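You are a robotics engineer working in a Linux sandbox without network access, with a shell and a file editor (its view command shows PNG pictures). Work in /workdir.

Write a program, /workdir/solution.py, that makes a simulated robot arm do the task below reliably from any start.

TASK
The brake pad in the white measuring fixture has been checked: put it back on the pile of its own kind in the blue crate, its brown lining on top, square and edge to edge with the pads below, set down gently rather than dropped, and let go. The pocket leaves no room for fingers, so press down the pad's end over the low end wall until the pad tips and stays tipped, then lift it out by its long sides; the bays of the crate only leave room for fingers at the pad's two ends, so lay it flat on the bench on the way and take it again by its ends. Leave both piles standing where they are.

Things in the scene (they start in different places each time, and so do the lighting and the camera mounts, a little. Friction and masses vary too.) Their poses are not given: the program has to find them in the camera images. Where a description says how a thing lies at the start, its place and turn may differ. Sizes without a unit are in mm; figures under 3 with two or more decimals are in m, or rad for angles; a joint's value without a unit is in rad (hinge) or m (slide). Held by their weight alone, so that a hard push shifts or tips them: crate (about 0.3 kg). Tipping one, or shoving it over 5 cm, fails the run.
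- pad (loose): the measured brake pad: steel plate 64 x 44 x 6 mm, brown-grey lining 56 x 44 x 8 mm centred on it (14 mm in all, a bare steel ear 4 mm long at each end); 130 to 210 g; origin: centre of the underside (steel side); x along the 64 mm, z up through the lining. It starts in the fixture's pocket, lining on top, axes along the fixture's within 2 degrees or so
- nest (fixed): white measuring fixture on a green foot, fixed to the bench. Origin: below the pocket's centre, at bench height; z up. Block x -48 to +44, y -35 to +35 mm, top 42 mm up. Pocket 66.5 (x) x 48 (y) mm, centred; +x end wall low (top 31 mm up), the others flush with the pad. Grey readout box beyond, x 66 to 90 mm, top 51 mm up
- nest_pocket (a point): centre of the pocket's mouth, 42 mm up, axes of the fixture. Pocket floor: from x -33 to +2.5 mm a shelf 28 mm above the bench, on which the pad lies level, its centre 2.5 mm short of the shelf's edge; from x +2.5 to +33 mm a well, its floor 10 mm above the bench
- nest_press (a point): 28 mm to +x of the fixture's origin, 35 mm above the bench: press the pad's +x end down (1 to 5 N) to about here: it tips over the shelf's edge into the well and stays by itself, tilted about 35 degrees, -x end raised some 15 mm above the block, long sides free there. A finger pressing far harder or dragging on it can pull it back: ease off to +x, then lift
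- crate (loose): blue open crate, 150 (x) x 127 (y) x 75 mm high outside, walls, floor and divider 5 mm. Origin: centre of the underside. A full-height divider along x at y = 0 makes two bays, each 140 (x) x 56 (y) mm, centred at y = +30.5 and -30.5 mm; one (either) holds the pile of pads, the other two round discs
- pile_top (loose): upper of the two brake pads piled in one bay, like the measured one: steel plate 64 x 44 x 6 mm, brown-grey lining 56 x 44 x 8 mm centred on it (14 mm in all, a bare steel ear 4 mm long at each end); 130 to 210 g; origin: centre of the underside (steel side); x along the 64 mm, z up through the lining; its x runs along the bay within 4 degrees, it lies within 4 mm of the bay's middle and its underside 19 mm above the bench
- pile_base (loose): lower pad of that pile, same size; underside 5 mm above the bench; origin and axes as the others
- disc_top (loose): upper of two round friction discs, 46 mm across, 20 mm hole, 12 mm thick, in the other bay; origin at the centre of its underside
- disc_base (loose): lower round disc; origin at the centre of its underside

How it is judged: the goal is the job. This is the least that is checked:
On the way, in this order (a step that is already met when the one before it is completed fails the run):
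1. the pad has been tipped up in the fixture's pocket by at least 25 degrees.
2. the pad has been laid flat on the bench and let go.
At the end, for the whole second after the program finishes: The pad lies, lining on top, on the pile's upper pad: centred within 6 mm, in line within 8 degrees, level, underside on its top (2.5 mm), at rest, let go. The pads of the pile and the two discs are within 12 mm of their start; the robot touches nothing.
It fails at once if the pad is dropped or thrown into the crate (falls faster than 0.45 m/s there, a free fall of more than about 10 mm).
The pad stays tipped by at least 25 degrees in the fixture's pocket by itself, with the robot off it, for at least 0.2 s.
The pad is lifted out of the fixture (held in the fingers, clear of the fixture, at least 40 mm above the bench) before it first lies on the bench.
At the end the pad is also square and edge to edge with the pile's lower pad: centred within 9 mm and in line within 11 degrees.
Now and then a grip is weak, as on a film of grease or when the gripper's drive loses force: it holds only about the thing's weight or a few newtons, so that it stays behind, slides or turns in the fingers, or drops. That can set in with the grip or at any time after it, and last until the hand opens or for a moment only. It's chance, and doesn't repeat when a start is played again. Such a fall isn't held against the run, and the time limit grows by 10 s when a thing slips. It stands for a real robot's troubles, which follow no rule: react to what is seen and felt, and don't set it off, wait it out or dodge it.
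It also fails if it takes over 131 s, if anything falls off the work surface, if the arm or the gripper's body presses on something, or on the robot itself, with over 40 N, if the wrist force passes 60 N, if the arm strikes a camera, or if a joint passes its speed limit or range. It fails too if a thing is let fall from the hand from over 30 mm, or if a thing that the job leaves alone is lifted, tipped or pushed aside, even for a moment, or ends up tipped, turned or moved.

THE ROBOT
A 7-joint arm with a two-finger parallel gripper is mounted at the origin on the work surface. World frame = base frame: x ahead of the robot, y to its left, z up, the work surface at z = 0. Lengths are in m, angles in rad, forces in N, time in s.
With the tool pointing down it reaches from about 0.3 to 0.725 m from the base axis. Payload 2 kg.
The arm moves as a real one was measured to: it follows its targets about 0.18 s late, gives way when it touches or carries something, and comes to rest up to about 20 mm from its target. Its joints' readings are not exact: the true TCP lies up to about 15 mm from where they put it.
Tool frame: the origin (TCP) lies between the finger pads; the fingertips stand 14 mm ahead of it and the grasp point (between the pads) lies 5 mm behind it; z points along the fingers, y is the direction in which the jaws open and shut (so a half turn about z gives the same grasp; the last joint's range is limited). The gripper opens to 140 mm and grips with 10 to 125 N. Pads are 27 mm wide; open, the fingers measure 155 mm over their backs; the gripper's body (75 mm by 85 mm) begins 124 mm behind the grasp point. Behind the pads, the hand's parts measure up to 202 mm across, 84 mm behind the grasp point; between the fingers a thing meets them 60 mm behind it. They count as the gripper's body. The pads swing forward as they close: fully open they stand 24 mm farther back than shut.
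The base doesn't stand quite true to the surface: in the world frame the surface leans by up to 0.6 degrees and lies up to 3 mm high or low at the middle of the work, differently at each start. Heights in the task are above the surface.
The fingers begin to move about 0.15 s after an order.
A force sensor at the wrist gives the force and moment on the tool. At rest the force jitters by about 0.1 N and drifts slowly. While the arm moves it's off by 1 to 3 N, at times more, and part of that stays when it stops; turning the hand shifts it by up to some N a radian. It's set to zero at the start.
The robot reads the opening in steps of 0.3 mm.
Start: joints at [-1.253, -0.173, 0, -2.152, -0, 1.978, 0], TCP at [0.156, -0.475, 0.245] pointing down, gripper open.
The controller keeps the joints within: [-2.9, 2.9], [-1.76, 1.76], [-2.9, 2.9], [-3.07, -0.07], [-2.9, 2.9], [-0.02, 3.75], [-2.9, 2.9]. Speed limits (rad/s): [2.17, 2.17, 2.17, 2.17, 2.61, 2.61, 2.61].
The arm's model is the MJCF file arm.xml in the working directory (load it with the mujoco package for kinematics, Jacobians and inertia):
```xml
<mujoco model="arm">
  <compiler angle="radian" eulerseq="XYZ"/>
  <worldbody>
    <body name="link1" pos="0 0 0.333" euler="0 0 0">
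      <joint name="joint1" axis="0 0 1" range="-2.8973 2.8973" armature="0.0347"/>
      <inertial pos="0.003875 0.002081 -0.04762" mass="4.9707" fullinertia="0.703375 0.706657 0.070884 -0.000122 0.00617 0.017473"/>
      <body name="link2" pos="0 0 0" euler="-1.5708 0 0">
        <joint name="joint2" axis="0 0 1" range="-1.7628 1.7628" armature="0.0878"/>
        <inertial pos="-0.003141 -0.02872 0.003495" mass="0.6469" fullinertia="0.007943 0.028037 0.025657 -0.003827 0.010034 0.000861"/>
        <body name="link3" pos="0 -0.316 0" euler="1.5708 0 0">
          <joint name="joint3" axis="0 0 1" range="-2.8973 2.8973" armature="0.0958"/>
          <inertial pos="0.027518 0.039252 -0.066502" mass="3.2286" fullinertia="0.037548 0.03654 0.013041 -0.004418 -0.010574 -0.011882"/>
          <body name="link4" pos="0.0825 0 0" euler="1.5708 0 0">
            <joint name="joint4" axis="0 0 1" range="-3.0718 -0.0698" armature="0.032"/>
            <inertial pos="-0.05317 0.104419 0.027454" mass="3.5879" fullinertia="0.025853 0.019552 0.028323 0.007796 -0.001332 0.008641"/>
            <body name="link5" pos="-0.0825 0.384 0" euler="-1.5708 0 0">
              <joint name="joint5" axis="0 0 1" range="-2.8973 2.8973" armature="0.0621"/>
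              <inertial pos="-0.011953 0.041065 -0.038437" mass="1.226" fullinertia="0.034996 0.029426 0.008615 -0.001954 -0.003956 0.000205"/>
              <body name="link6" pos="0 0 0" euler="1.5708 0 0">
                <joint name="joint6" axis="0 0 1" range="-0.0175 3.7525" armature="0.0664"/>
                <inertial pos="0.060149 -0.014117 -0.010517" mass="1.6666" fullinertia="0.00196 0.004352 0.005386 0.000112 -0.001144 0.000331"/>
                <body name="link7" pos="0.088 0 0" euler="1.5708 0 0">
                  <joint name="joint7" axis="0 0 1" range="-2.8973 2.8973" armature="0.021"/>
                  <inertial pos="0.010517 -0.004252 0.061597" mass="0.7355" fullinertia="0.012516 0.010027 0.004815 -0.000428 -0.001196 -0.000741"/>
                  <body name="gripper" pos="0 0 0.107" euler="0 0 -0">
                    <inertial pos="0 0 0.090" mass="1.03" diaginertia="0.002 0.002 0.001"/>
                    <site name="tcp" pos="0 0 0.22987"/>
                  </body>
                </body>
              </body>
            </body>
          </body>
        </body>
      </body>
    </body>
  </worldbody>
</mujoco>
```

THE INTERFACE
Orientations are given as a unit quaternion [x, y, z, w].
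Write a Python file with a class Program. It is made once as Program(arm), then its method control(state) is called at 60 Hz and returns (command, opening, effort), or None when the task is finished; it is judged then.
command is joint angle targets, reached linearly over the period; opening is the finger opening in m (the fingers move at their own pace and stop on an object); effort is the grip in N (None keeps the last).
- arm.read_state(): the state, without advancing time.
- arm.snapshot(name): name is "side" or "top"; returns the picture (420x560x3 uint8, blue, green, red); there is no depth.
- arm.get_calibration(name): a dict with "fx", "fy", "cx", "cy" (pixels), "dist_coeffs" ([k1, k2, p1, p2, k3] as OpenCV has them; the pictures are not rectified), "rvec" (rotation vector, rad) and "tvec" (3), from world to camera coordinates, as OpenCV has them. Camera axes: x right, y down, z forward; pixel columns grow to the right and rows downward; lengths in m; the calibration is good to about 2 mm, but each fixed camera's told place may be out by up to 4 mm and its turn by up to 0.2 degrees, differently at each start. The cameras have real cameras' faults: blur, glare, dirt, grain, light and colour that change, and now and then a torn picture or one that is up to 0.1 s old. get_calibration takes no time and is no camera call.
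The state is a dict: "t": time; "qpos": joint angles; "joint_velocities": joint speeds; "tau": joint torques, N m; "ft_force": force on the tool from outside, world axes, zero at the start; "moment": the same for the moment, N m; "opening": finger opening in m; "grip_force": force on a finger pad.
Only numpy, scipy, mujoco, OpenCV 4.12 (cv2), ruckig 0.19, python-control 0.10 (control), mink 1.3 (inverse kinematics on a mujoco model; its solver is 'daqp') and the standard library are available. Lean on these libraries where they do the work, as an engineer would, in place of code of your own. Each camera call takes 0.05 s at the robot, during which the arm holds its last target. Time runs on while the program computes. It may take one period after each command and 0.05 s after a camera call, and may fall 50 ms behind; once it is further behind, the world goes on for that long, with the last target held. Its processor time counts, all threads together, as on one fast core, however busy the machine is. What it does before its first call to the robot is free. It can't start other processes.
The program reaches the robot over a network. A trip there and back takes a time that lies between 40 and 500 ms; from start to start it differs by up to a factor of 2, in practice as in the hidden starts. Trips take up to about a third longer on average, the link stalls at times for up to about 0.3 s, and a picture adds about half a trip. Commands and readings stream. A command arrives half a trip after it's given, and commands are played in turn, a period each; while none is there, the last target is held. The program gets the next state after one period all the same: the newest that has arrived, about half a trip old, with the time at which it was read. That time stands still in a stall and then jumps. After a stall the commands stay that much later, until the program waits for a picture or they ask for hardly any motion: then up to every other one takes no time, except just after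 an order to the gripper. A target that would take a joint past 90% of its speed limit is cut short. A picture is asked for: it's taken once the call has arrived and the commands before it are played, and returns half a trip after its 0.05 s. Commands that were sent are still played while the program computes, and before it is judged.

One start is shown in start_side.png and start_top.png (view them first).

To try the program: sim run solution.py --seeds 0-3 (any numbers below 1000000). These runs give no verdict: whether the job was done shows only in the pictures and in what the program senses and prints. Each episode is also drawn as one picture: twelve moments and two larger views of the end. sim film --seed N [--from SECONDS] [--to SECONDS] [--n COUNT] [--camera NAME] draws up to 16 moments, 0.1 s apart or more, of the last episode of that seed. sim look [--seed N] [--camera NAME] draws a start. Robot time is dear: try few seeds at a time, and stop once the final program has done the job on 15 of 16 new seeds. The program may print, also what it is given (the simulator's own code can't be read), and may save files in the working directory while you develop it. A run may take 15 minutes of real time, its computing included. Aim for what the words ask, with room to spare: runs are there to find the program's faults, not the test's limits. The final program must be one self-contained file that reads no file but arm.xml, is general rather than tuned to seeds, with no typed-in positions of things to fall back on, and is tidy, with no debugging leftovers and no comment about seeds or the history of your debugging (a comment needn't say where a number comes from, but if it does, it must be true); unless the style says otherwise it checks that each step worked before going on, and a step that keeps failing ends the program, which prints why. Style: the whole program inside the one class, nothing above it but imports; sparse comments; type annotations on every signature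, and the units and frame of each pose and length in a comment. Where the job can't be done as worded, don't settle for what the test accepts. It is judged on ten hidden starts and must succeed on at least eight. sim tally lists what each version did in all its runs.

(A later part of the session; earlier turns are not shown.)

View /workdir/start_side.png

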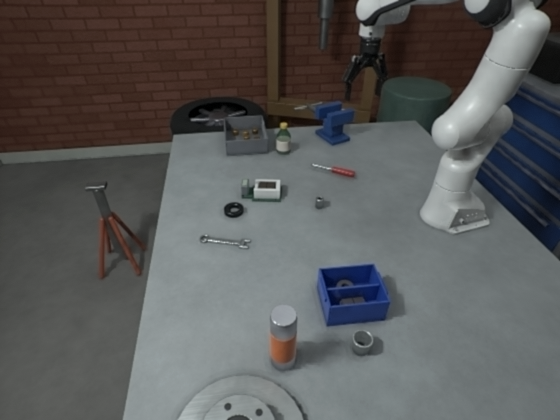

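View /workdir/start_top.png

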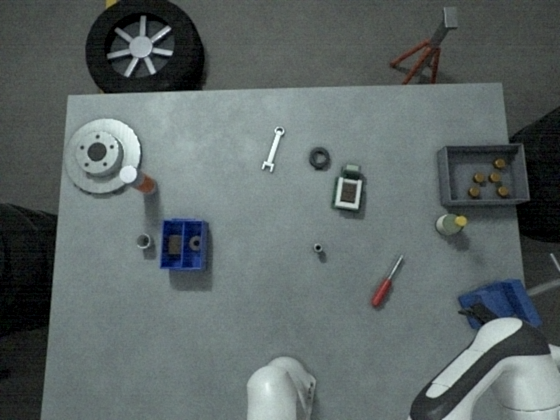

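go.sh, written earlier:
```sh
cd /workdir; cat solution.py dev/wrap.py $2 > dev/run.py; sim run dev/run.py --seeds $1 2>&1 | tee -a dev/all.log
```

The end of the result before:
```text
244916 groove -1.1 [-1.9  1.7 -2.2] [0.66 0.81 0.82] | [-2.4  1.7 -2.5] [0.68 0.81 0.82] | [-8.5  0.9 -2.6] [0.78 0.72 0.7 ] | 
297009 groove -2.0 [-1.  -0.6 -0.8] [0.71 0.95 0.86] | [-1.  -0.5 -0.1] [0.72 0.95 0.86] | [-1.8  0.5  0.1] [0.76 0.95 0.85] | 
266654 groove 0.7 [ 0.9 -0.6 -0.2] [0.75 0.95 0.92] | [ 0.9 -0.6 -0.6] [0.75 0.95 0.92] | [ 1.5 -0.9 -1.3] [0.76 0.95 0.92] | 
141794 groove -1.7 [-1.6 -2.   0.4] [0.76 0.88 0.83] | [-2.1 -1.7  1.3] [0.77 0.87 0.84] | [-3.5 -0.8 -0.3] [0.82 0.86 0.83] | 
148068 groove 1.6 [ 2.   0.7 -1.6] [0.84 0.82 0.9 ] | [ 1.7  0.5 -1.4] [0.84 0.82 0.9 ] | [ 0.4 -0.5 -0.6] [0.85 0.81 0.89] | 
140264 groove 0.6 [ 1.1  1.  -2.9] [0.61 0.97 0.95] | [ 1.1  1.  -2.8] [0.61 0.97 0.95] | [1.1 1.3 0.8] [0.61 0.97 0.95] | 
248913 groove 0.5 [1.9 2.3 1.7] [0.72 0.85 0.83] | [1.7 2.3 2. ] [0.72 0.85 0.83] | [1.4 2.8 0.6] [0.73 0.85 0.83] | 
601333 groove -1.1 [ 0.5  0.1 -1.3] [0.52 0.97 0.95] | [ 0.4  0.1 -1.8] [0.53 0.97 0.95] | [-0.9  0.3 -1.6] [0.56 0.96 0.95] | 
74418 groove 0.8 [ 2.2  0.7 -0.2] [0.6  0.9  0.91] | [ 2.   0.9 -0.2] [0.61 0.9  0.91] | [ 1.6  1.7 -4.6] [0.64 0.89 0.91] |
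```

```bash
cd /workdir; wc -l solution.py; sed -n '/# ---- Arm: moves/,/# ---- Vision/p;/def _find_on_bench/,$p' solution.py
```

```text
1004 solution.py
    # ---- Arm: moves ----

    def _tick(self) -> Steps:
        yield
        if self.held_width is not None and self.state["opening"] < self.held_width - 0.018:
            raise self.Lost("the pad slipped out of the fingers")

    def _wait(self, seconds: float) -> Steps:
        for _ in range(round(seconds / self.DT)):
            yield from self._tick()

    def _aim(self, pose: Sequence[float], speed: float) -> None:
        self.goal = np.array(pose, dtype=float)
        self.plan.target_position = list(self.goal)
        self.plan.max_velocity = [speed] * 3 + [1.0, 0.7]
        self.arrived = False

    def _move(self, pose: Sequence[float], speed: float = 0.3, blend: float = 0.0) -> Steps:
        """Send the reference to a hand pose; with a blend (m), go on when it is that near."""
        self._aim(pose, speed)
        while not self.arrived:
            yield from self._tick()
            if np.linalg.norm((self.goal - self.plan.current_position) * [1, 1, 1, 0.05, 0.05]) < blend:
                return

    def _rise(self, z: float, speed: float = 0.15, blend: float = 0.0) -> Steps:
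        yield from self._move([*self.goal[:2], z, *self.goal[3:]], speed, blend)

    def _settle(self, tolerance: float = 0.001, patience: float = 1.5) -> Steps:
        """Wait until the readings show the hand at rest within tolerance (m) of its goal."""
        yield from self._wait(self.lag * self.DT)
        for _ in range(round(patience / self.DT)):
            near = np.linalg.norm(self._hand()[:3] - self.goal[:3]) < tolerance
            if near and np.abs(self.state["joint_velocities"]).max() < 0.02:
                return
            yield from self._tick()

    def _probe(self, direction: np.ndarray, reach: float, speed: float, force: float = 2.0) -> Steps:
        """Move along a unit direction (scene) until something resists; the joint readings then, or None."""
        # Sideways, the moment over the hand's 0.35 m lever is a much quieter gauge than the force.
        gauge = np.r_[-direction, 0, 0, 0] if direction[2] else np.r_[0, 0, 0, np.cross(self.UP, direction) / 0.35]
        self._aim(self.goal + np.r_[direction * reach, 0, 0], speed)
        rest, overdue = np.mean(self.wrenches, axis=0) @ gauge, 0
        while overdue < self.lag + 8:
            yield from self._tick()
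            overdue += self.arrived
            felt = np.mean(list(self.wrenches)[-3:], axis=0) @ gauge - rest
            if felt > force:
                ahead = (self.goal[:3] - self._hand()[:3]) @ direction
                self._anchor(self.goal - np.r_[direction * ahead, 0, 0])
                return self.state["qpos"]
            rest += 0.01 * felt
        return None

    def _fingers(self, opening: float) -> Steps:
        """Open or close the empty fingers (m) and wait for it."""
        self.opening = opening
        for _ in range(120):
            yield from self._tick()
            if abs(self.state["opening"] - opening) < 0.002:
                return

    def _close(self, width: float, effort: float) -> Steps:
        """Close gently on the pad where it is that wide (m)."""
        self.effort, self.touching = effort, True
        opening = self.opening
        while self.opening > width - 0.006:
            self.opening -= 0.05 * self.DT
            yield
        self.opening = width - 0.025
        yield from self._wait((self.lag + 6) * self.DT)
        still = 0
        for _ in range(90):
            before = self.state
            yield
            if self.state["t"] > before["t"]:
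                still = still + 1 if abs(self.state["opening"] - before["opening"]) < 0.0002 else 0
            if still >= 8 and self.state["opening"] < width + 0.01:
                break
        found = self.state["opening"] + self.state["grip_force"] / self.FINGER_K
        if abs(found - width) > 0.003:
            yield from self._let_go(opening)
            raise self.Lost(f"the fingers closed to {found * 1000:.0f} mm, not {width * 1000:.0f} mm")

    def _grip(self, width: float) -> Steps:
        """Take hold of the pad for carrying, afresh if the grip reads weak."""
        for _ in range(3):
            yield from self._close(width, self.GRIP)
            if self.state["grip_force"] > 0.5 * self.GRIP:
                self.held_width, self.load = width, self.PAD_WEIGHT
                return
            yield from self._let_go(width + 0.01)
        raise self.Failed("the gripper gives no force")

    def _let_go(self, opening: float) -> Steps:
        """Open the fingers gently to the opening (m)."""
        self.held_width, self.load = None, 0.0
        self.opening = self.state["opening"]
        while self.opening < opening:
            self.opening = min(self.opening + 0.06 * self.DT, opening)
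            yield
        yield from self._fingers(opening)
        self.touching = False

    # ---- Vision ----
    def _find_on_bench(self, picture: np.ndarray, near: np.ndarray) -> np.ndarray | None:
        """Rough place of something pad-shaped that has appeared on the bench near a scene point."""
        change = np.log((picture[..., 0] + 0.1) / (self.first_picture[..., 0] + 0.1))
        visible = np.ones_like(change)
        for place, box in ((self.crate, (-82, 82, -70, 70, 0, 75)), (self.nest, (-48, 44, -35, 35, 0, 46))):
            cv2.fillConvexPoly(visible, self._outline(self._frame(*place), box), 0)
        tip = self._kinematics(self.q_ref)[0]
        joints = np.vstack([self.data.xpos[4:], tip])
        for point in np.linspace(joints[:-1], joints[1:], 4).reshape(-1, 3):
            cv2.fillConvexPoly(visible, self._outline(self._frame(*point[:2], 0, point[2]), (-85, 85, -85, 85, 0, 0)), 0)
        change, visible = self._map(change, 0.01), self._map(visible, 0.01)
        edges = cv2.GaussianBlur(cv2.morphologyEx(change, cv2.MORPH_GRADIENT, np.ones((3, 3))) * visible, (0, 0), 1)
        edges = np.sqrt(np.maximum(edges - np.median(edges), 0))
        x, y = self._template_grid(16, 13)
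        template = np.float32(np.exp(-np.maximum(np.abs(x) - 32, y - 23) ** 2 / 50))
        promise = cv2.GaussianBlur(edges, (0, 0), 9) * (np.linalg.norm(self.grid - near[:2], axis=-1) < 0.16)
        score, place = self._match(edges, template, promise, np.pi)[0]
        print("bench", score, place)
        return place if score > 0.6 and np.linalg.norm(place[:2] - near[:2]) < 0.2 else None

    def _lining_up(self, picture: np.ndarray, place: np.ndarray) -> bool:
        """Whether the pad on the bench shows its brown lining rather than its grey steel."""
        points = np.array([[x, y, 0.014, 1] for x in np.linspace(-0.018, 0.018, 7) for y in np.linspace(-0.012, 0.012, 5)])
        pixels = self._project((points @ self._frame(*place).T)[None, :, :3])
        _, blue, red = (cv2.remap(picture, pixels, None, cv2.INTER_LINEAR)
                        - cv2.remap(self.first_picture, pixels, None, cv2.INTER_LINEAR))[0].mean(axis=0)
        print("brown", red - blue)
        return red - blue > 0.04

    def _find_on_nest(self, picture: np.ndarray) -> np.ndarray:
        """Place of the pad in the fixture's frame, after it fell into the pocket or across it."""
        nest = self._frame(*self.nest)
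        window = self._window(picture, nest, (-60, 60, -48, 48, 42, 42), 1)

        def scene(place: np.ndarray) -> list:
            return [(nest, self.NEST), (nest @ self._frame(*place, 0.036), self.PAD)]

        starts = [(x, y, yaw) for x in (-0.016, 0, 0.016) for y in (-0.016, 0, 0.016) for yaw in (-0.5, 0, 0.5)]
        start = max(starts, key=lambda start: self._fit(window, scene, start, (1, 1, 1), 0)[1][0])
        place, explained = self._fit(window, scene, start, (0.002, 0.002, 0.04))
        print("nest", place, explained)
        if explained[0] < 0.7:
            raise self.Failed("cannot see where the pad has gone")
        return place

    def _fit_on_bench(self, picture: np.ndarray, place: np.ndarray, boxes: list) -> np.ndarray:
        """Refine the place of the pad lying on the bench, with its shadow's offset as two more unknowns."""
        def scene(guess: np.ndarray) -> list:
            shadows = [(self._frame(*(guess[:2] + part * guess[3:]), guess[2]), [(-30, 30, -22, 22, -1, 0, 4)])
                       for part in (0.5, 1)]
            return [(self._frame(*guess[:3]), boxes)] + shadows

        frame = self._frame(*place)
        window = self._window(picture, frame, (-44, 44, -34, 34, 0, 14), 2)
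        steps = (0.001, 0.001, 0.02, 0.002, 0.002)
        shadows = [np.r_[place, x, y] for x in (-0.006, 0.006) for y in (-0.006, 0.006)]
        starts = [start + np.r_[frame[:2, 0] * x, 0, 0, 0] for start in shadows for x in np.arange(-0.0075, 0.008, 0.0025)]
        starts.sort(key=lambda start: -self._fit(window, scene, start, steps, 0)[1][0])
        sharp, explained = max((self._fit(window, scene, start, steps, 5) for start in starts[:3]), key=lambda fit: fit[1][0])
        print("explained", explained)
        if explained[0] < 0.7:
            raise self.Failed("cannot make out the pad on the bench")
        if boxes is not self.PAD:
            return sharp[:3]
        # Lengthwise the groove is exact; crosswise, colour tells the pad from its shadow better.
        shift = self._fit(window, scene, sharp, steps, luma_weight=0.1)[0][:2] - sharp[:2]
        return sharp[:3] + np.r_[frame[:2, 1] * np.clip(frame[:2, 1] @ shift, -0.002, 0.002), 0]

    # ---- The job ----

    def _heading(self, point: np.ndarray, yaw: float, period: float = np.pi) -> float:
        """The equivalent of a hand yaw that keeps the last joint nearest its middle at a scene point."""
        bearing = np.arctan2(point[1], point[0])
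        return bearing + self._wrap(yaw - bearing, period)

    def _over(self, place: np.ndarray, x: float, y: float, z: float, turn: float = 0.0) -> np.ndarray:
        """Upright hand pose at a point in a place's frame, jaws along its y axis plus a turn."""
        point = (self._frame(*place) @ [x, y, z, 1])[:3]
        return np.r_[point, self._heading(place, place[2] + turn), 0]

    def _approach(self, pose: np.ndarray) -> Steps:
        """Go to a hand pose from above."""
        if np.linalg.norm(pose[:2] - self.goal[:2]) > 0.03:
            yield from self._rise(max(self.goal[2], self.TRAVEL), 0.25, blend=0.02)
            yield from self._move([*pose[:2], self.TRAVEL, *pose[3:]], 0.4, blend=0.015)
        yield from self._move(pose, 0.2)

    def _touch(self, direction: np.ndarray, value: float, reach: float, what: str) -> Steps:
        """Feel for a surface that stops the hand at direction @ position = value (m, scene)."""
        yield from self._settle(0.002, 0.6)
        q = yield from self._probe(direction, reach, 0.015)
        if q is None:
            raise self.Failed(f"did not feel {what}")
        self._learn(np.r_[direction, 0], value, 0.0005, q)

    def _survey(self) -> None:
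        self.first_picture = self._picture(5)
        self.crate = self._find_crate(self.first_picture)
        self.nest = self._find_nest(self.first_picture)
        self.pile = self._find_pile(self.first_picture)
        self.sector = np.sort(np.arctan2([self.nest[1], self.crate[1]], [self.nest[0], self.crate[0]]))
        self.room = self._map_room(self.first_picture)
        self.spot = self._find_spot()

    def _feel_nest(self) -> Steps:
        """Touch the fixture's top, its readout box and the side of the gap over the low wall."""
        along, across = self._frame(*self.nest)[:3, :2].T
        skim = self.NEST_TOP + 0.0035
        yield from self._move(self._over(self.nest, -0.015, 0, 0.26), 0.4, blend=0.03)
        yield from self._rise(self.NEST_TOP + 0.022, 0.3)
        yield from self._touch(-self.UP, -self.NEST_TOP, 0.048, "the fixture's top")
        yield from self._rise(skim)
        yield from self._move(self._over(self.nest, 0.032, 0, skim), 0.1)
        stop = self._over(self.nest, 0.066 - self.FINGER[0], 0.024 - self.FINGER[1], 0)[:3]
        yield from self._touch(along, along @ stop, 0.045, "the readout box")
        for y in (0, -0.018, 0.018):
            yield from self._move(self._over(self.nest, 0.049, y, skim), 0.1)
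            yield from self._settle(0.0015, 0.6)
            if (yield from self._probe(-self.UP, 0.009, 0.02)) is None:
                break
            yield from self._rise(skim)
        else:
            raise self.Failed("did not find the gap over the low wall")
        yield from self._touch(across, across @ stop, 0.038, "the side wall")
        yield from self._move(self._over(self.nest, 0.049, 0.005, skim), 0.08)

    def _tip_pad(self) -> Steps:
        """Press the pad's end into the well; taking it by its raised sides then shows that it stayed."""
        x = 0.019 + self.FINGER[0]
        self.opening = 0.0
        if self.goal[2] > 0.06:
            yield from self._approach(self._over(self.nest, x, 0, 0.07))
        yield from self._move(self._over(self.nest, x, 0, self.NEST_TOP + 0.004), 0.06)
        yield from self._settle()
        self.touching = True
        yield from self._probe(-self.UP, 0.0125, 0.012, force=3.0)
        yield from self._move(self._over(self.nest, x + 0.008, 0, self.goal[2]), 0.02)
        self.touching = False
        yield from self._rise(0.066)

    def _lift_out(self, pad: np.ndarray, grasp: np.ndarray) -> Steps:
        """Lift the pad (a frame) off the fixture by its long sides; returns its frame in the hand's."""
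        self.opening = 0.064
        above = grasp + [0, 0, 0.022, 0, 0]
        yield from self._approach(above) if self.goal[2] > 0.08 else self._move(above, 0.12)
        yield from self._fingers(0.064)
        yield from self._move(grasp, 0.05)
        yield from self._settle(0.0007)
        yield from self._grip(0.044)
        in_hand = self._in_hand(pad)
        yield from self._rise(self.goal[2] + 0.035, 0.05, blend=0.008)
        self.touching = False
        return in_hand

    def _in_hand(self, pad: np.ndarray) -> np.ndarray:
        hand = self._hand()
        return np.linalg.inv(self._frame(*hand[:2], self.goal[3], hand[2], self.goal[4])) @ pad

    def _lay_down(self, in_hand: np.ndarray) -> Steps:
        """Lay the held pad flat on the free spot, the hand leaning away from the crate; returns its place."""
        side = np.sign(self.spot[0] * self.crate[1] - self.spot[1] * self.crate[0])
        place = np.r_[self.spot, np.arctan2(self.spot[1], self.spot[0]) + side * np.pi / 2]
        hand = self._frame(*place) @ np.linalg.inv(in_hand)
        pitch = np.arctan2(-hand[2, 0], hand[2, 2])
        yaw = self._heading(place, np.arctan2(-hand[0, 1], hand[1, 1]), 2 * np.pi if abs(pitch) > 0.1 else np.pi)
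        pose = np.r_[hand[:3, 3], yaw, pitch]
        yield from self._rise(self.TRAVEL, 0.12, blend=0.012)
        yield from self._move([*pose[:2], self.TRAVEL - 0.01, yaw, pitch], 0.3, blend=0.01)
        yield from self._move(pose + [0, 0, 0.045, 0, 0], 0.15)
        yield from self._settle(0.003, 0.3)
        contact = yield from self._probe(-self.UP, 0.036, 0.035, force=3.5)
        if contact is None and (yield from self._probe(-self.UP, 0.024, 0.012)) is None:
            raise self.Lost("did not feel the bench under the pad")
        self.touching = True
        early = self.goal[2] - pose[2]
        if early > 0.007:
            # The far end has swung down about the grip: slacken, and roll it flat about that end.
            self.effort = 10.0
            half_swing = np.arcsin(min(early / 0.045, 0.95)) / 2
            direction = -self._frame(*place)[:3, :3] @ [np.sin(half_swing), 0, np.cos(half_swing)]
            yield from self._wait((self.lag + 15) * self.DT)
            yield from self._probe(direction, early / np.cos(half_swing), 0.02, force=6.0)
        yield from self._wait((self.lag + 6) * self.DT)
        yield from self._let_go(self.held_width + 0.02)
        yield from self._rise(self.goal[2] + 0.008, blend=0.003)
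        if early > 0.007:
            raise self.Lost("the pad had moved in the fingers")
        return place

    def _straddle(self, place: np.ndarray, width: float) -> Steps:
        """Bring the open fingers down on both sides of the lying pad, across the given width (m)."""
        self.opening = width + 0.018
        pose = self._over(place, 0, 0, 0.0012 - self._swing(width), np.pi / 2 if width > 0.05 else 0)
        on_bench = -self._swing(self.opening)
        if abs(pose[3] - self.goal[3]) > 0.5:
            yield from self._rise(max(self.goal[2], 0.024), blend=0.002)
        yield from self._approach(np.r_[pose[:2], on_bench + 0.028, pose[3:]])
        yield from self._settle(0.002, 0.4)
        known = np.linalg.norm(place[:2] - self.felt_bench) < 0.04
        if known:
            blocked = (yield from self._probe(-self.UP, self.goal[2] - pose[2], 0.03, force=3.0)) is not None
        else:
            q = yield from self._probe(-self.UP, 0.04, 0.018)
            blocked = q is None or self._hand(q)[2] - on_bench > 0.0085
            if not blocked:
                self._learn(np.r_[self.UP, 0], on_bench, 0.0005, q)
                self.felt_bench = place[:2]
        if blocked:
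            raise self.Lost("the fingers did not get down beside the pad")
        yield from self._move(pose, 0.03)
        yield from self._settle(0.0007)

    def _square_up(self, place: np.ndarray) -> Steps:
        """Centre the lying pad under the hand both ways, so that seeing it tells where the hand was."""
        pinches = []
        for width in (0.044, 0.064):
            yield from self._straddle(place, width)
            yield from self._close(width, 20.0)
            pinches.append(self.state["qpos"])
            yield from self._let_go(width + 0.018)
        self.pinches = pinches

    def _move_to_spot(self, place: np.ndarray) -> Steps:
        """Carry a pad that lies too near other things to the free spot; returns its new place."""
        frame = self._frame(*place)
        fingers = {0.044: frame[:2, 1] * 0.036, 0.064: frame[:2, 0] * 0.046}
        width = max(fingers, key=lambda w: min(self._room_at(place[:2] + side * fingers[w]) for side in (-1, 1)))
        yield from self._straddle(place, width)
        yield from self._grip(width)
        self.touching = False
        return (yield from self._lay_down(self._in_hand(frame)))

    def _bay_pose(self, x: float, y: float, z: float, yaw: float = 0.0) -> np.ndarray:
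        """Hand pose, jaws along the bay, for a place in the crate's frame."""
        return self._over(self.crate, x, y, z, np.pi / 2) + [0, 0, 0, yaw, 0]

    def _carry_into_bay(self, place: np.ndarray) -> Steps:
        """Take the lying pad by its ends to just above the pile; returns the hand's height above its underside."""
        yield from self._straddle(place, 0.064)
        yield from self._grip(0.064)
        self.touching = False
        grip_height = self._hand()[2]
        above = self.RIM + 0.02 + grip_height
        yield from self._rise(above, 0.15, blend=0.03)
        for y in (0, 0.005, -0.005):
            yield from self._move(self._bay_pose(self.pile[0], self.bay + y, above), 0.25)
            yield from self._settle(0.0015, 0.8)
            contact = yield from self._probe(-self.UP, self.RIM + 0.011 - self.PILE_TOP, 0.028, force=3.0)
            if contact is None:
                return grip_height
            if self.goal[2] - grip_height < self.PILE_TOP + 0.02:
                return self.goal[2] - self.PILE_TOP
            yield from self._rise(above, 0.08)
        raise self.Failed("the pad does not go into the bay")

    def _retake_in_bay(self, place: np.ndarray) -> Steps:
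        """Grip the pad where it lies on the pile (crate's frame); returns the hand's height above its underside."""
        self.opening = 0.0
        top = self.PILE_TOP + 0.014
        yield from self._approach(self._bay_pose(place[0], self.bay, self.RIM + 0.01))
        yield from self._settle(0.002, 0.5)
        q = yield from self._probe(-self.UP, self.RIM + 0.016 - top, 0.018)
        if q is None or self._hand(q)[2] > top + 0.009:
            yield from self._rise(self.TRAVEL)
            raise self.Failed("the pad has fallen where the fingers cannot take it")
        self._learn(np.r_[self.UP, 0], top, 0.0015, q)
        yield from self._rise(top + 0.005)
        yield from self._fingers(0.092)
        yield from self._move(self._bay_pose(place[0], self.bay, self.goal[2], np.clip(place[2], -0.1, 0.1)))
        grip_height = 0.002 - self._swing(0.064)
        if (yield from self._probe(-self.UP, self.goal[2] - self.PILE_TOP - grip_height, 0.02, force=3.0)) is not None:
            raise self.Lost("the fingers did not get down beside the pad")
        yield from self._settle(0.0007)
        yield from self._grip(0.064)
        self.touching = False
        return grip_height

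    def _seat(self, grip_height: float) -> Steps:
        """Centre the held pad by a light touch on the divider, set it on the pile and let go."""
        hover = self.PILE_TOP + grip_height + 0.009
        inward = -np.sign(self.bay)
        yield from self._rise(hover, 0.05)
        y = (np.linalg.inv(self._frame(*self.crate)) @ [*self.goal[:3], 1])[1]
        yield from self._move(self._bay_pose(self.pile[0], y, hover), 0.03)
        yield from self._settle(0.0015, 0.6)
        contact = yield from self._probe(inward * self._frame(*self.crate)[:3, 1], 0.014, 0.007, force=0.9)
        middle = self.bay
        if contact is not None:
            middle = (np.linalg.inv(self._frame(*self.crate)) @ [*self._hand(contact)[:3], 1])[1] - inward * 0.0057
        print("middle", middle - self.bay, contact is not None)
        yield from self._move(self._bay_pose(self.pile[0], middle + self.pile[1] - self.bay, hover, self.pile[2]), 0.03)
        yield from self._settle(0.0006)
        if (yield from self._probe(-self.UP, 0.018, 0.008, force=1.8)) is None:
            raise self.Lost("did not feel the pile under the pad")
        print("stacked at", self._hand()[2] - grip_height, np.linalg.inv(self._frame(*self.crate)) @ [*self._hand()[:3], 1])
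        self.touching = True
        yield from self._wait((self.lag + 6) * self.DT)
        yield from self._let_go(0.082)
        yield from self._rise(self.RIM + 0.01, 0.1, blend=0.01)

    def _back_off(self) -> Steps:
        """Break off the move and lift the hand straight up."""
        self.held_width, self.load, self.touching = None, 0.0, False
        stop = np.array(self.plan.current_position) + 0.2 * np.array(self.plan.current_velocity) * [1, 1, 0, 1, 1]
        yield from self._move([*stop[:2], max(stop[2], self.TRAVEL), *stop[3:]], 0.15)

    def _stand_aside(self, point: np.ndarray, gap: float) -> Steps:
        """Take the arm a gap (m) out of the top camera's line of sight to a scene point."""
        sight = point[:2] + np.linspace(0, 0.5, 6)[:, None] * (self.eye[:2] - point[:2])
        options = []
        for bearing in np.linspace(self.sector[0] - 0.6, self.sector[1] + 0.6, 60):
            outward = np.array([np.cos(bearing), np.sin(bearing)])
            # Only the sector between fixture and crate is known to be free of tall things.
            inside = self.sector[0] <= bearing <= self.sector[1]
            goal = np.r_[0.42 * outward, self.TRAVEL] if inside else np.r_[0.36 * outward, 0.25]
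            short = max(gap - np.abs(sight @ [-outward[1], outward[0]]).min(), 0)
            options.append((np.linalg.norm(goal - self.goal[:3]) + 10 * short + 0.1 * (not inside), goal, bearing))
        _, goal, bearing = min(options, key=lambda option: option[0])
        yaw = self.goal[3] + bearing - np.arctan2(self.goal[1], self.goal[0])
        yield from self._rise(max(goal[2], self.goal[2]), 0.25, blend=0.02)
        yield from self._move([*goal, yaw, 0], 0.4)

    def _look(self, near: np.ndarray, lost: bool) -> Steps:
        """Find the pad near a scene point: "bench", "nest" or "crate", and its place in that frame."""
        yield from self._stand_aside(near, 0.25 if lost else 0.18)
        picture = self._picture()
        pinches, self.pinches = self.pinches, []
        place = self._find_on_bench(picture, near)
        if place is not None:
            place, explained = self._fit_loose_pad(picture, place)
            print("seen", place, explained, (place[:2] - near[:2]) * 1e3)
            if pinches and np.linalg.norm(place[:2] - near[:2]) < 0.012:
                for q in pinches:
                    jaws = self._frame(0, 0, self._hand(q)[3])[:3, 1]
                    self._learn(np.r_[jaws, 0], jaws[:2] @ place[:2], 0.0008, q)
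                self.aligned = True
            return "bench", place
        if np.linalg.norm(near[:2] - self.nest[:2]) < np.linalg.norm(near[:2] - self.crate[:2]):
            return "nest", self._find_on_nest(picture)
        self.crate = self._refit_crate(picture, self.crate)
        place = self._fit_top_pad(picture, [self.pile] * 2, self.pile[0] + np.arange(-0.03, 0.031, 0.003))
        print("top pad", place, self.pile)
        return "crate", place

    def _advance(self, where: str, place: np.ndarray) -> Steps:
        """Bring the pad one stage on from where it was seen; returns the scene point where it should now be."""
        if where == "nest":
            nest = self._frame(*self.nest)
            if np.all(np.abs(place) < (0.012, 0.006, 0.2)):
                yield from self._tip_pad()
                pad = nest @ self._frame(0.0025, 0, 0, 0.028, self.TILT) @ self._frame(-0.002, 0)
                grasp = self._over(self.nest, -0.0035, 0, self.NEST_TOP + 0.0007)
            else:
                pad = nest @ self._frame(*place, self.NEST_TOP)
                grasp = self._over(self.nest, *place[:2], self.NEST_TOP + 0.0007, place[2])
            place = yield from self._lay_down((yield from self._lift_out(pad, grasp)))
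            yield from self._square_up(place)
            return place
        if where == "bench":
            if self._room_at(place) < 0.055:
                place = yield from self._move_to_spot(place)
            elif self.aligned:
                yield from self._seat((yield from self._carry_into_bay(place)))
                return self.goal
            yield from self._square_up(place)
            return place
        yield from self._seat((yield from self._retake_in_bay(place)))
        return self.goal

    def _job(self) -> Steps:
        self._survey()
        yield from self._feel_nest()
        where, place, trouble = "nest", np.zeros(3), ""
        for _ in range(7):
            try:
                near, lost = (yield from self._advance(where, place)), False
            except self.Lost as reason:
                near, lost, trouble = self._hand(), True, str(reason)
                print(f"At {self.state['t']:.1f} s {trouble}; looking for it.")
                yield from self._back_off()
            where, place = yield from self._look(near, lost)
            if where == "crate" and not lost:
                if abs(place[0] - self.pile[0]) < 0.004:
                    print(f"Done at {self.state['t']:.1f} s: the pad is on its pile.")
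                    return
                trouble = "the pad does not look square on its pile"
        raise self.Failed(f"out of tries: {trouble}")
```

```bash
cd /workdir; export OMP_NUM_THREADS=1; python - <<'E'
import sys;sys.path.insert(0,'dev');from ed import Ed
e=Ed()
e.rep('''self.held_width - 0.018:
            raise self.Lost("the pad slipped out of the fingers")''','''self.held_width - 0.008:
            raise self.Lost("the pad slipped in the fingers")''')
e.rep("        gauge = np.r_[-direction, 0, 0, 0] if direction[2] else np.r_[0, 0, 0, np.cross(self.UP, direction) / 0.35]\n",
"        sideways = abs(direction[2]) < 0.1\n        gauge = np.r_[0, 0, 0, np.cross(self.UP, direction) / 0.35] if sideways else np.r_[-direction, 0, 0, 0]\n")
e.rep("        self.pinches: list[np.ndarray] = []\n        self.aligned = False\n","        self.aligned = False  # whether the hand has been matched to the camera near the crate\n        self.reseated = False\n")
e.rep('''    OVERTURNED = [(-32, 32, -22, 22, 8, 14, 0), (-28, 28, -22, 22, 0, 8, 1)]
''','''    LINING_FACE = [(-28, 28, -22, 22, 12.9, 13, 0)]
    STEEL_FACE = [(-32, 32, -22, 22, 12.9, 13, 0)]
''')
e.between("    def _lining_up(","    def _find_on_nest(",'''    def _fit_on_bench(self, picture: np.ndarray, place: np.ndarray) -> tuple[str, np.ndarray]:
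        """Whether the pad lies on the "bench" lining up or is "overturned", and its refined place."""
        face = np.array([[x, y, 0.014, 1] for x in np.linspace(-0.018, 0.018, 7) for y in np.linspace(-0.012, 0.012, 5)])
        pixels = self._project((face @ self._frame(*place).T)[None, :, :3])
        _, blue, red = cv2.remap(picture - self.first_picture, pixels, None, cv2.INTER_LINEAR)[0].mean(axis=0)
        brown = red - blue > 0.03
        # The lining is fitted by its colour alone, which its shadow does not share.
        boxes, luma_weight = (self.LINING_FACE, 0.0) if brown else (self.STEEL_FACE, 1.0)
        window = self._window(picture, self._frame(*place), (-44, 44, -34, 34, 0, 14), 2)
        fitted, explained = self._fit(window, lambda guess: [(self._frame(*guess), boxes)], place,
                                      (0.001, 0.001, 0.02), 15, luma_weight)
        print("on bench", red - blue, fitted, (fitted - place) * [1e3, 1e3, 57], explained)
        return "bench" if brown else "overturned", fitted if explained.max() > 0.5 else place

''')
e.between("    def _fit_on_bench(self, picture: np.ndarray, place: np.ndarray, boxes","    # ---- The job","")
e.rep('''        """The equivalent of a hand yaw that keeps the last joint nearest its middle at a scene point."""
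        bearing = np.arctan2(point[1], point[0])
        return bearing + self._wrap(yaw - bearing, period)''','''        """The equivalent of a hand yaw that keeps the last joint near its middle at a scene point."""
        bearing = np.arctan2(point[1], point[0])
        middle = bearing + np.clip(self.goal[3] - bearing, -0.2, 0.2)
        return middle + self._wrap(yaw - middle, period)''')
e.between("    def _lay_down(","    def _straddle(",'''    def _lower(self, pose: np.ndarray) -> Steps:
        """Carry the pad to a hand pose and down onto the bench; returns how much higher (m) it landed."""
        yield from self._rise(self.TRAVEL, 0.12, blend=0.012)
        yield from self._move([*pose[:2], self.TRAVEL - 0.01, *pose[3:]], 0.3, blend=0.01)
        yield from self._move(pose + [0, 0, 0.045, 0, 0], 0.15)
        yield from self._settle(0.003, 0.3)
        contact = yield from self._probe(-self.UP, 0.036, 0.035, force=3.5)
        if contact is None and (yield from self._probe(-self.UP, 0.024, 0.012)) is None:
            raise self.Lost("did not feel the bench under the pad")
        self.touching = True
        return self.goal[2] - pose[2]

    def _roll_flat(self, place: np.ndarray, back: float, down: float) -> Steps:
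        """Slacken the grip and roll a steep pad about its lower end: back along the place's x, and down (m)."""
        self.effort = 10.0
        yield from self._wait((self.lag + 15) * self.DT)
        way = -self._frame(*place)[:3, :3] @ [back, 0, down]
        yield from self._probe(way / np.linalg.norm(way), np.linalg.norm(way), 0.02, force=6.0)

    def _release(self) -> Steps:
        yield from self._wait((self.lag + 6) * self.DT)
        yield from self._let_go(self.held_width + 0.018)
        yield from self._rise(self.goal[2] + 0.008, blend=0.003)

    def _lay_down(self, in_hand: np.ndarray) -> Steps:
        """Lay the held pad flat on the free spot, the hand leaning away from the crate; returns its place."""
        side = np.sign(self.spot[0] * self.crate[1] - self.spot[1] * self.crate[0])
        place = np.r_[self.spot, np.arctan2(self.spot[1], self.spot[0]) + side * np.pi / 2]
        hand = self._frame(*place) @ np.linalg.inv(in_hand)
        pitch = np.arctan2(-hand[2, 0], hand[2, 2])
        yaw = self._heading(place, np.arctan2(-hand[0, 1], hand[1, 1]), 2 * np.pi if abs(pitch) > 0.1 else np.pi)
        early = yield from self._lower(np.r_[hand[:3, 3], yaw, pitch])
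        print("early", early)
        swung = early > 0.008
        if swung:
            arm = 0.045  # m from the grip to the pad's far end
            drop = min(early, 0.9 * arm)
            yield from self._roll_flat(place, arm - np.sqrt(arm**2 - drop**2), drop)
        yield from self._release()
        if swung:
            raise self.Lost("the pad had moved in the fingers")
        return place

    def _turn_over(self, place: np.ndarray) -> Steps:
        """Turn the overturned pad on the free spot end over end, from one lean of the hand to the other."""
        lean = np.radians(50)
        corner = self.FINGER[0] * np.array([np.cos(lean), np.sin(lean)])  # m from the fingertip's low corner
        pose = self._over(place, corner[0] + 0.002, 0, corner[1] - self._swing(0.062) * np.cos(lean))
        pose[3:] = self._heading(place, place[2], 2 * np.pi), -lean
        self.opening = 0.062
        yield from self._rise(0.03, blend=0.003)
        yield from self._move(pose + [0, 0, 0.028, 0, 0])
        yield from self._settle(0.002, 0.6)
        if (yield from self._probe(-self.UP, 0.04, 0.018)) is None or self.goal[2] > pose[2] + 0.009:
            raise self.Lost("the fingers did not get down beside the pad")
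        yield from self._rise(self.goal[2] + 0.0025, 0.03)
        yield from self._settle()
        yield from self._grip(0.044)
        self.touching = False
        pose = self._over(place, 0.025, 0, self.goal[2] + 0.01)
        pose[3:] = self._heading(place, place[2] + np.pi, 2 * np.pi), lean
        print("early", (yield from self._lower(pose)))
        yield from self._roll_flat(place, 0.022, 0.01)
        yield from self._release()

''')
e.between("    def _square_up(","    def _move_to_spot(",'''    def _square_up(self, place: np.ndarray) -> Steps:
        """Centre the lying pad under the hand both ways, then see it: that matches hand and camera."""
        pinches = []
        for width in (0.044, 0.064):
            yield from self._straddle(place, width)
            yield from self._close(width, 20.0)
            pinches.append(self.state["qpos"])
            yield from self._let_go(width + 0.018)
        where, seen = self._fit_on_bench((yield from self._look(place, 0.18)), place)
        if where == "bench":
            for q in pinches:
                jaws = self._frame(0, 0, self._hand(q)[3])[:3, 1]
                self._learn(np.r_[jaws, 0], jaws[:2] @ seen[:2], 0.001, q)
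            self.aligned = True
        return where, seen

''')
e.rep('''        raise self.Failed("the pad does not go into the bay")''','''        self.aligned = False
        raise self.Lost("the pad did not go into the bay")''')
e.rep("self.bay, self.RIM + 0.01))\n        yield from self._settle(0.002, 0.5)\n        q = yield from self._probe(-self.UP, self.RIM + 0.016 - top, 0.018)",
      "self.bay, self.RIM + 0.025))\n        yield from self._settle(0.002, 0.5)\n        q = yield from self._probe(-self.UP, self.RIM + 0.032 - top, 0.022)")
e.between("    def _seat(","    def _stand_aside(",'''    def _in_crate(self, pose: np.ndarray) -> np.ndarray:
        """x, y in the crate's frame of a scene point."""
        return (pose[:2] - self.crate[:2]) @ self._frame(*self.crate)[:2, :2]

    def _seat(self, grip_height: float) -> Steps:
        """Centre the held pad by a light touch on the divider, set it on the pile, let go and check."""
        hover = self.PILE_TOP + grip_height + 0.009
        inward = -np.sign(self.bay)
        yield from self._rise(hover, 0.05)
        yield from self._move(self._bay_pose(self.pile[0], self._in_crate(self.goal)[1], hover), 0.03)
        yield from self._settle(0.0015, 0.6)
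        contact = yield from self._probe(inward * self._frame(*self.crate)[:3, 1], 0.014, 0.007, force=0.9)
        middle = self.bay if contact is None else self._in_crate(self._hand(contact))[1] - inward * 0.0057
        print("middle", middle - self.bay, contact is not None)
        yield from self._move(self._bay_pose(self.pile[0], middle + self.pile[1] - self.bay, hover, self.pile[2]), 0.03)
        yield from self._settle(0.0006)
        seated = yield from self._probe(-self.UP, 0.018, 0.008, force=1.8)
        if seated is None:
            raise self.Lost("did not feel the pile under the pad")
        print("stacked at", self._hand()[2] - grip_height, self._in_crate(self._hand()))
        self.touching = True
        yield from self._release()
        yield from self._rise(self.RIM + 0.01, 0.1, blend=0.01)
        return (yield from self._check_pile(seated))

    def _check_pile(self, seated: np.ndarray) -> Steps:
        """Look at the pad let go at these joint readings: "done", or "crate" if it should be set again."""
        place = self._find_in_crate((yield from self._look(self.crate, 0.18)))
        along, turn = np.abs(place - self.pile)[[0, 2]]
        report = f"{along * 1000:.1f} mm along the bay and {np.degrees(turn):.1f} degrees from the pad below"
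        if (along > 0.004 or turn > 0.12) and not self.reseated and self.state["t"] < 100:
            self.reseated = True
            crate = self._frame(*self.crate)
            self._learn(np.r_[crate[:3, 0], 0], crate[:2, 0] @ self.crate[:2] + place[0], 0.001, seated)
            print(f"The pad looks {report}; setting it again.")
            return "crate", place
        if along > 0.006 or turn > 0.14:
            raise self.Failed(f"the pad still looks {report}")
        print(f"Done: the pad is on its pile and looks {report}.")
        return "done", place

    def _back_off(self) -> Steps:
        """Break off the move, lift the hand and put down what is left in it; returns where the pad may be."""
        near, gripping = self._hand(), self.held_width is not None
        self.held_width, self.touching = None, False
        stop = np.array(self.plan.current_position) + 0.2 * np.array(self.plan.current_velocity) * [1, 1, 0, 1, 1]
        yield from self._move([*stop[:2], self.TRAVEL + 0.02, *stop[3:]], 0.15)
        if gripping and self.state["opening"] > self.opening + 0.003:
            yield from self._move([*self.spot, self.goal[2], self._heading(self.spot, self.goal[3]), 0], 0.25)
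            yield from self._rise(0.06)
            yield from self._settle(0.003, 0.3)
            yield from self._probe(-self.UP, 0.075, 0.025, force=3.0)
            self.touching = True
            yield from self._wait((self.lag + 6) * self.DT)
            if self.state["opening"] > self.opening + 0.003:
                near = self.spot
            yield from self._let_go(0.085)
        self.load = 0.0
        return near

''')
e.rep('''    def _stand_aside(self, point: np.ndarray, gap: float) -> Steps:
        """Take the arm a gap (m) out of the top camera's line of sight to a scene point."""''','''    def _look(self, point: np.ndarray, gap: float) -> Steps:
        """Take the arm a gap (m) out of the top camera's line of sight to a scene point; returns a picture."""''')
e.between("\n    def _look(self, near",None,'''        picture = self._picture()
        self.sent[:] = self.sent[0]
        self._anchor(self.goal)
        return picture

    def _search(self, near: np.ndarray) -> Steps:
        """Find the pad near a scene point: where it is, and its place (in the "nest" or "crate": in their frame)."""
        picture = yield from self._look(near, 0.25)
        place = self._find_on_bench(picture, near)
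        if place is not None:
            return self._fit_on_bench(picture, place)
        to_nest, to_crate = (np.linalg.norm(near[:2] - thing[:2]) for thing in (self.nest, self.crate))
        if min(to_nest, to_crate) > 0.16:
            raise self.Failed("cannot see where the pad has gone")
        if to_nest < to_crate:
            return "nest", self._find_on_nest(picture)
        return "crate", self._find_in_crate(picture)

    def _unload_nest(self, place: np.ndarray) -> Steps:
        """Bring the pad from its place in the fixture's frame to the free spot; returns its new place."""
        nest = self._frame(*self.nest)
        if np.all(np.abs(place) < (0.012, 0.006, 0.2)):
            yield from self._tip_pad()
            pad = nest @ self._frame(0.0025, 0, 0, 0.028, self.TILT) @ self._frame(-0.002, 0)
            grasp = self._over(self.nest, -0.0035, 0, self.NEST_TOP + 0.0007)
        else:
            pad = nest @ self._frame(*place, self.NEST_TOP)
            grasp = self._over(self.nest, *place[:2], self.NEST_TOP + 0.0007, place[2])
        in_hand = yield from self._lift_out(pad, grasp)
        return (yield from self._lay_down(in_hand))

    def _advance(self, where: str, place: np.ndarray) -> Steps:
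        """Bring the pad one stage on from where it was seen; returns where it is seen next."""
        if where == "nest":
            place = yield from self._unload_nest(place)
        elif where == "overturned":
            place = yield from self._move_to_spot(place)
            yield from self._turn_over(place)
            return (yield from self._search(place))
        elif where == "crate":
            grip_height = yield from self._retake_in_bay(place)
            return (yield from self._seat(grip_height))
        elif self._room_at(place) < 0.055:
            place = yield from self._move_to_spot(place)
        elif self.aligned:
            grip_height = yield from self._carry_into_bay(place)
            return (yield from self._seat(grip_height))
        return (yield from self._square_up(place))

    def _job(self) -> Steps:
        self._survey()
        yield from self._feel_nest()
        where, place = "nest", np.zeros(3)
        for _ in range(self.STAGES):
            try:
                where, place = yield from self._advance(where, place)
            except self.Lost as reason:
                print(f"At {self.state['t']:.1f} s {reason}; looking for the pad.")
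                near = yield from self._back_off()
                where, place = yield from self._search(near)
            if where == "done":
                return
        raise self.Failed(f"too many tries; the pad was last seen as '{where}'")
''')
e.rep("    def _find_pile(",'''    def _find_in_crate(self, picture: np.ndarray) -> np.ndarray:
        """Place in the crate's frame of the pad lying on the pile."""
        self.crate = self._refit_crate(picture, self.crate)
        place = self._fit_top_pad(picture, [self.pile] * 2, self.pile[0] + np.arange(-0.03, 0.031, 0.003))
        print("top pad", place, self.pile)
        return place

    def _find_pile(''')
e.rep("    UP = np","    STAGES = 7  # two when nothing goes wrong\n    UP = np")
e.save()
w=Ed('/workdir/dev/wrap.py');w.rep("'_straddle')","'_straddle', '_release', '_lower')");w.save()
E
grep -c "" solution.py; grep -n "    def " solution.py | awk '{print $3}' | cut -d'(' -f1 | sort | uniq -d; python -c "import solution"
echo "{407951:(1,1.3,0.00012),244916:(2,4.0,'drop'),297009:(1,1.25,'drop'),74418:(2,0.3,0.00005)}" > dev/plan.txt
bash dev/go.sh 0-3 dev/inj.py
```

```text
1066
scene
seed 0: ran (95.78 s, 2.78 s of it while the program computed)
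  peaks (forces smoothed over 0.04 s; joint_speed as a share of its limit): {'wrist_N': 10.13, 'joint_speed': 0.6}
  printed:
    0.0 _feel_nest lag 30
      learn [-0. -0. -1.  0.] surprise mm 8.0
      learn [ 0.6348 -0.7727 -0.      0.    ] surprise mm -5.2
      learn [0.7727 0.6348 0.     0.    ] surprise mm -2.1
    17.1 _tip_pad lag 26
    21.6 _lift_out lag 26
      close 0.044 0.03999 59.2 [ 0.505   0.1302  0.0435 -0.8869 -0.0001] [ 0.5045  0.1301  0.0427 -0.883   0.    ]
    26.0 _lay_down lag 31
    early 0.00209472947801171
    33.6 _square_up lag 28
      learn [0. 0. 1. 0.] surprise mm 0.8
      close 0.044 0.04278 20.2 [ 0.5042 -0.0653  0.0003 -1.7006  0.0004] [ 0.504  -0.066   0.0001 -1.701   0.    ]
      close 0.064 0.06262 21.1 [ 0.5045 -0.0657 -0.0018 -0.1314 -0.0014] [ 0.504  -0.066  -0.0021 -0.1302  0.    ]
    49.0 _look lag 25
    on bench 0.06677596 [ 0.5022 -0.0669 -1.7661] [-1.771  -0.9131 -3.7089] [0.6443 0.8155 0.8154]
      learn [ 0.9916 -0.1295  0.      0.    ] surprise mm -1.7
      learn [0.1328 0.9911 0.     0.    ] surprise mm -1.6
    51.5 _carry_into_bay lag 31
      close 0.064 0.06014 60.1 [ 0.5033 -0.0676 -0.0007 -0.1946 -0.003 ] [ 0.5022 -0.0669 -0.0021 -0.1953  0.    ]
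    INJECT drop 64.3833 [0.5733717419456457, -0.19907034434510273, 0.060934875253500824, -1.3908540211388998, 4.897133147410736e-19]
    At 65.4 s the pad slipped in the fingers; looking for the pad.
    65.4 _back_off lag 27
    66.3 _look lag 33
    bench 0.3562002182006836 [ 0.626  -0.3465  0.2618]
    top pad [-0.004   0.03    0.0682] [-0.0028  0.0318  0.035 ]
    68.6 _retake_in_bay lag 35
      learn [0. 0. 1. 0.] surprise mm 0.0
      close 0.064 0.06014 60.4 [ 0.5731 -0.1998  0.0319 -1.3198 -0.0003] [ 0.5727 -0.2     0.0317 -1.3222  0.    ]
    81.8 _seat lag 31
    middle -0.002446025742788554 True
    stacked at 0.03315692124938855 [-0.0029  0.0293]
    90.0 _look lag 26
    top pad [-0.0018  0.0293  0.0568] [-0.0028  0.0318  0.035 ]
    Done: the pad is on its pile and looks 1.0 mm along the bay and 1.2 degrees from the pad below.
    91.5083 {'nest': array([ 0.5067,  0.1273, -0.883 ]), 'crate': array([ 0.5816, -0.2278,  0.1816]), 'pile': array([-0.0028,  0.0318,  0.035 ]), 'spot': array([ 0.504, -0.066])} log 244916
seed 1: ran (109.4 s, 2.35 s of it while the program computed)
  peaks (forces smoothed over 0.04 s; joint_speed as a share of its limit): {'wrist_N': 6.1, 'joint_speed': 0.88}
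  printed:
    0.0 _feel_nest lag 30
      learn [-0. -0. -1.  0.] surprise mm 5.5
      learn [0.9544 0.2986 0.     0.    ] surprise mm -0.6
      learn [-0.2986  0.9544  0.      0.    ] surprise mm 13.0
    15.0 _tip_pad lag 21
    20.0 _lift_out lag 21
      close 0.044 0.03999 59.3 [ 0.4599 -0.334   0.0436  0.3065 -0.0021] [ 0.4591 -0.3343  0.0427  0.3032  0.    ]
    25.0 _lay_down lag 21
    INJECT 0.00012 25.675 [0.46990120196156693, -0.3062781074375136, 0.10911294993729083, 0.41899015979053356, -0.0664001252911923]
    At 26.9 s the pad slipped in the fingers; looking for the pad.
    26.9 _back_off lag 22
    27.9 _look lag 21
    bench 0.871748685836792 [ 0.4681 -0.1732  1.309 ]
    on bench -0.013037701 [ 0.4683 -0.1718  1.2493] [ 0.2243  1.4132 -3.4014] [ 0.6991 -0.0076  0.6369]
    29.1 _move_to_spot lag 22
      learn [0. 0. 1. 0.] surprise mm -0.0
      close 0.064 0.06076 60.4 [ 0.4687 -0.1722 -0.0014 -0.321  -0.0022] [ 0.4683 -0.1718 -0.0021 -0.3215  0.    ]
    38.1 _lay_down lag 22
    early -0.0006157160103194993
    46.3 _turn_over lag 24
      close 0.044 0.04061 59.3 [ 0.5379  0.1751  0.0068  1.8656 -0.8721] [ 0.5369  0.1752  0.0062  1.8673 -0.8727]
    early 0.00045964858969723896
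    61.0 _roll_flat lag 22
    63.3 _turn_over lag 22
    64.7 _look lag 21
    bench 0.8332852721214294 [0.5533 0.1476 1.8326]
    on bench 0.09312299 [0.5516 0.1468 1.8492] [-1.7931 -0.7409  0.9484] [0.7179 0.9557 0.8921]
    67.0 _square_up lag 21
      learn [0. 0. 1. 0.] surprise mm 1.2
      close 0.044 0.04278 20.2 [ 0.552   0.1463  0.0003 -1.2931 -0.0009] [ 0.5516  0.1468  0.0001 -1.2924  0.    ]
      close 0.064 0.06262 21.3 [ 0.5519  0.1472 -0.0019  0.2806 -0.0009] [ 0.5516  0.1468 -0.0021  0.2784  0.    ]
    82.4 _look lag 22
    on bench 0.09503159 [0.5514 0.1441 1.8401] [-0.1811 -2.7611 -0.5231] [0.6717 0.9484 0.8681]
      learn [0.9617 0.2742 0.     0.    ] surprise mm -1.2
      learn [-0.2777  0.9607  0.      0.    ] surprise mm -3.0
    84.4 _carry_into_bay lag 21
      close 0.064 0.05983 60.6 [ 0.5526  0.1443 -0.0007  0.2709 -0.0033] [ 0.5514  0.1441 -0.0021  0.2693  0.    ]
    97.8 _seat lag 21
    middle 6.770591410738824e-05 True
    stacked at 0.03352355461959331 [-0.0033 -0.0315]
    103.8 _look lag 21
    top pad [-0.0088 -0.0297 -0.0327] [-0.0034 -0.0311 -0.0177]
    Done: the pad is on its pile and looks 5.4 mm along the bay and 0.9 degrees from the pad below.
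    105.5083 {'nest': array([ 0.4624, -0.3332,  0.3032]), 'crate': array([ 0.5654,  0.3389, -0.0658]), 'pile': array([-0.0034, -0.0311, -0.0177]), 'spot': array([0.54 , 0.165])} log 407951
seed 2: ran (78.95 s, 2.66 s of it while the program computed)
  peaks (forces smoothed over 0.04 s; joint_speed as a share of its limit): {'wrist_N': 10.44, 'joint_speed': 0.62}
  printed:
    0.0 _feel_nest lag 30
      learn [-0. -0. -1.  0.] surprise mm 4.0
      learn [ 0.9264 -0.3764 -0.      0.    ] surprise mm -5.6
      learn [0.3764 0.9264 0.     0.    ] surprise mm 0.4
    18.6 _tip_pad lag 27
    23.0 _lift_out lag 28
      close 0.044 0.03999 59.2 [ 0.4138  0.1225  0.043  -0.3882 -0.0006] [ 0.4133  0.1226  0.0427 -0.3859  0.    ]
    26.9 _lay_down lag 27
    early 0.001674720305760961
    34.9 _square_up lag 31
      learn [0. 0. 1. 0.] surprise mm 1.2
      close 0.044 0.04278 20.4 [ 0.5162 -0.1502 -0.0001 -1.8556 -0.0008] [ 0.516  -0.15    0.0001 -1.8537  0.    ]
      close 0.064 0.06262 21.0 [ 0.516  -0.1506 -0.0015 -0.2852 -0.0011] [ 0.516  -0.15   -0.0021 -0.2829  0.    ]
    50.2 _look lag 34
    on bench 0.15281382 [ 0.5164 -0.1479 -1.9286] [ 0.448   2.0526 -4.2698] [0.5973 0.9219 0.8936]
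      learn [ 0.9597 -0.281   0.      0.    ] surprise mm -0.4
      learn [0.2818 0.9595 0.     0.    ] surprise mm 2.7
    52.2 _carry_into_bay lag 28
      close 0.064 0.06045 59.4 [ 0.5173 -0.1482 -0.0012 -0.3618 -0.0024] [ 0.5164 -0.1479 -0.0021 -0.3578  0.    ]
    INJECT 5e-05 60.15 [0.5164480477526411, -0.14794739579791147, 0.018913960526763838, -0.357810317592288, -1.3128860826931522e-19]
    65.6 _seat lag 28
    middle 0.00033285894175237585 True
    stacked at 0.03176765997790637 [ 0.0033 -0.03  ]
    72.7 _look lag 28
    top pad [ 0.0008 -0.0308  0.0209] [ 0.0032 -0.031  -0.0016]
    Done: the pad is on its pile and looks 2.4 mm along the bay and 1.3 degrees from the pad below.
    74.525 {'nest': array([ 0.4166,  0.1213, -0.3859]), 'crate': array([ 0.4522, -0.312 , -0.3531]), 'pile': array([ 0.0032, -0.031 , -0.0016]), 'spot': array([ 0.516, -0.15 ])} log 74418
seed 3: ran (87.98 s, 2.17 s of it while the program computed)
  peaks (forces smoothed over 0.04 s; joint_speed as a share of its limit): {'wrist_N': 15.14, 'joint_speed': 0.67}
  printed:
    0.0 _feel_nest lag 30
      learn [-0. -0. -1.  0.] surprise mm 2.1
      learn [0.9668 0.2556 0.     0.    ] surprise mm -4.8
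      learn [-0.2556  0.9668  0.      0.    ] surprise mm 5.5
    17.2 _tip_pad lag 24
    20.9 _lift_out lag 23
      close 0.044 0.03999 59.3 [ 0.5547 -0.168   0.0431  0.2608 -0.0018] [ 0.5539 -0.1681  0.0427  0.2585  0.    ]
    24.6 _lay_down lag 24
    INJECT drop 25.2417 [0.5371670974620414, -0.14991347150013798, 0.10929235192273581, 0.33722552754799967, -0.05242473366717426]
    At 26.2 s the pad slipped in the fingers; looking for the pad.
    26.2 _back_off lag 23
    26.9 _look lag 24
    bench 0.7517859935760498 [ 0.5052 -0.1086  0.6545]
    on bench 0.12011686 [ 0.5101 -0.1078  0.7687] [4.8595 0.7994 6.5109] [0.3061 0.6254 0.344 ]
    28.8 _move_to_spot lag 24
      learn [0. 0. 1. 0.] surprise mm 0.5
      close 0.064 0.06045 60.2 [ 0.5105 -0.1081 -0.0012 -0.8027 -0.0014] [ 0.5101 -0.1078 -0.0021 -0.8021  0.    ]
    38.6 _lay_down lag 24
    early -0.0018566614522749316
    46.7 _square_up lag 25
      learn [0. 0. 1. 0.] surprise mm 0.9
      close 0.044 0.04278 20.0 [ 0.3633  0.0716  0.0004 -1.3767  0.0004] [ 0.363   0.072   0.0001 -1.375   0.    ]
      close 0.064 0.06262 20.7 [ 0.3633  0.0716 -0.0015  0.1937 -0.0016] [ 0.363   0.072  -0.0021  0.1958  0.    ]
    60.6 _look lag 23
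    on bench 0.10017111 [0.3625 0.0684 1.7475] [-0.4509 -3.5863 -1.0876] [0.6771 0.9347 0.8575]
      learn [0.9812 0.1929 0.     0.    ] surprise mm -1.3
      learn [-0.1934  0.9811  0.      0.    ] surprise mm -2.7
    63.0 _carry_into_bay lag 23
      close 0.064 0.05983 60.6 [ 0.3627  0.0684 -0.0012  0.175  -0.001 ] [ 0.3625  0.0684 -0.0021  0.1767  0.    ]
    75.6 _seat lag 24
    middle -0.0002979451111691442 True
    stacked at 0.03649786790019562 [0.0006 0.0309]
    81.7 _look lag 23
    top pad [-0.0032  0.0326 -0.0016] [ 0.0005  0.031  -0.0267]
    Done: the pad is on its pile and looks 3.7 mm along the bay and 1.4 degrees from the pad below.
    83.8917 {'nest': array([ 0.5573, -0.1672,  0.2585]), 'crate': array([ 0.5788,  0.1191, -0.271 ]), 'pile': array([ 0.0005,  0.031 , -0.0267]), 'spot': array([0.363, 0.072])} log 297009
seed 0 drawn, picture: /workdir/pics/film_26_0.png
seed 1 drawn, picture: /workdir/pics/film_26_1.png
seed 2 drawn, picture: /workdir/pics/film_26_2.png
seed 3 drawn, picture: /workdir/pics/film_26_3.png
4 run
```

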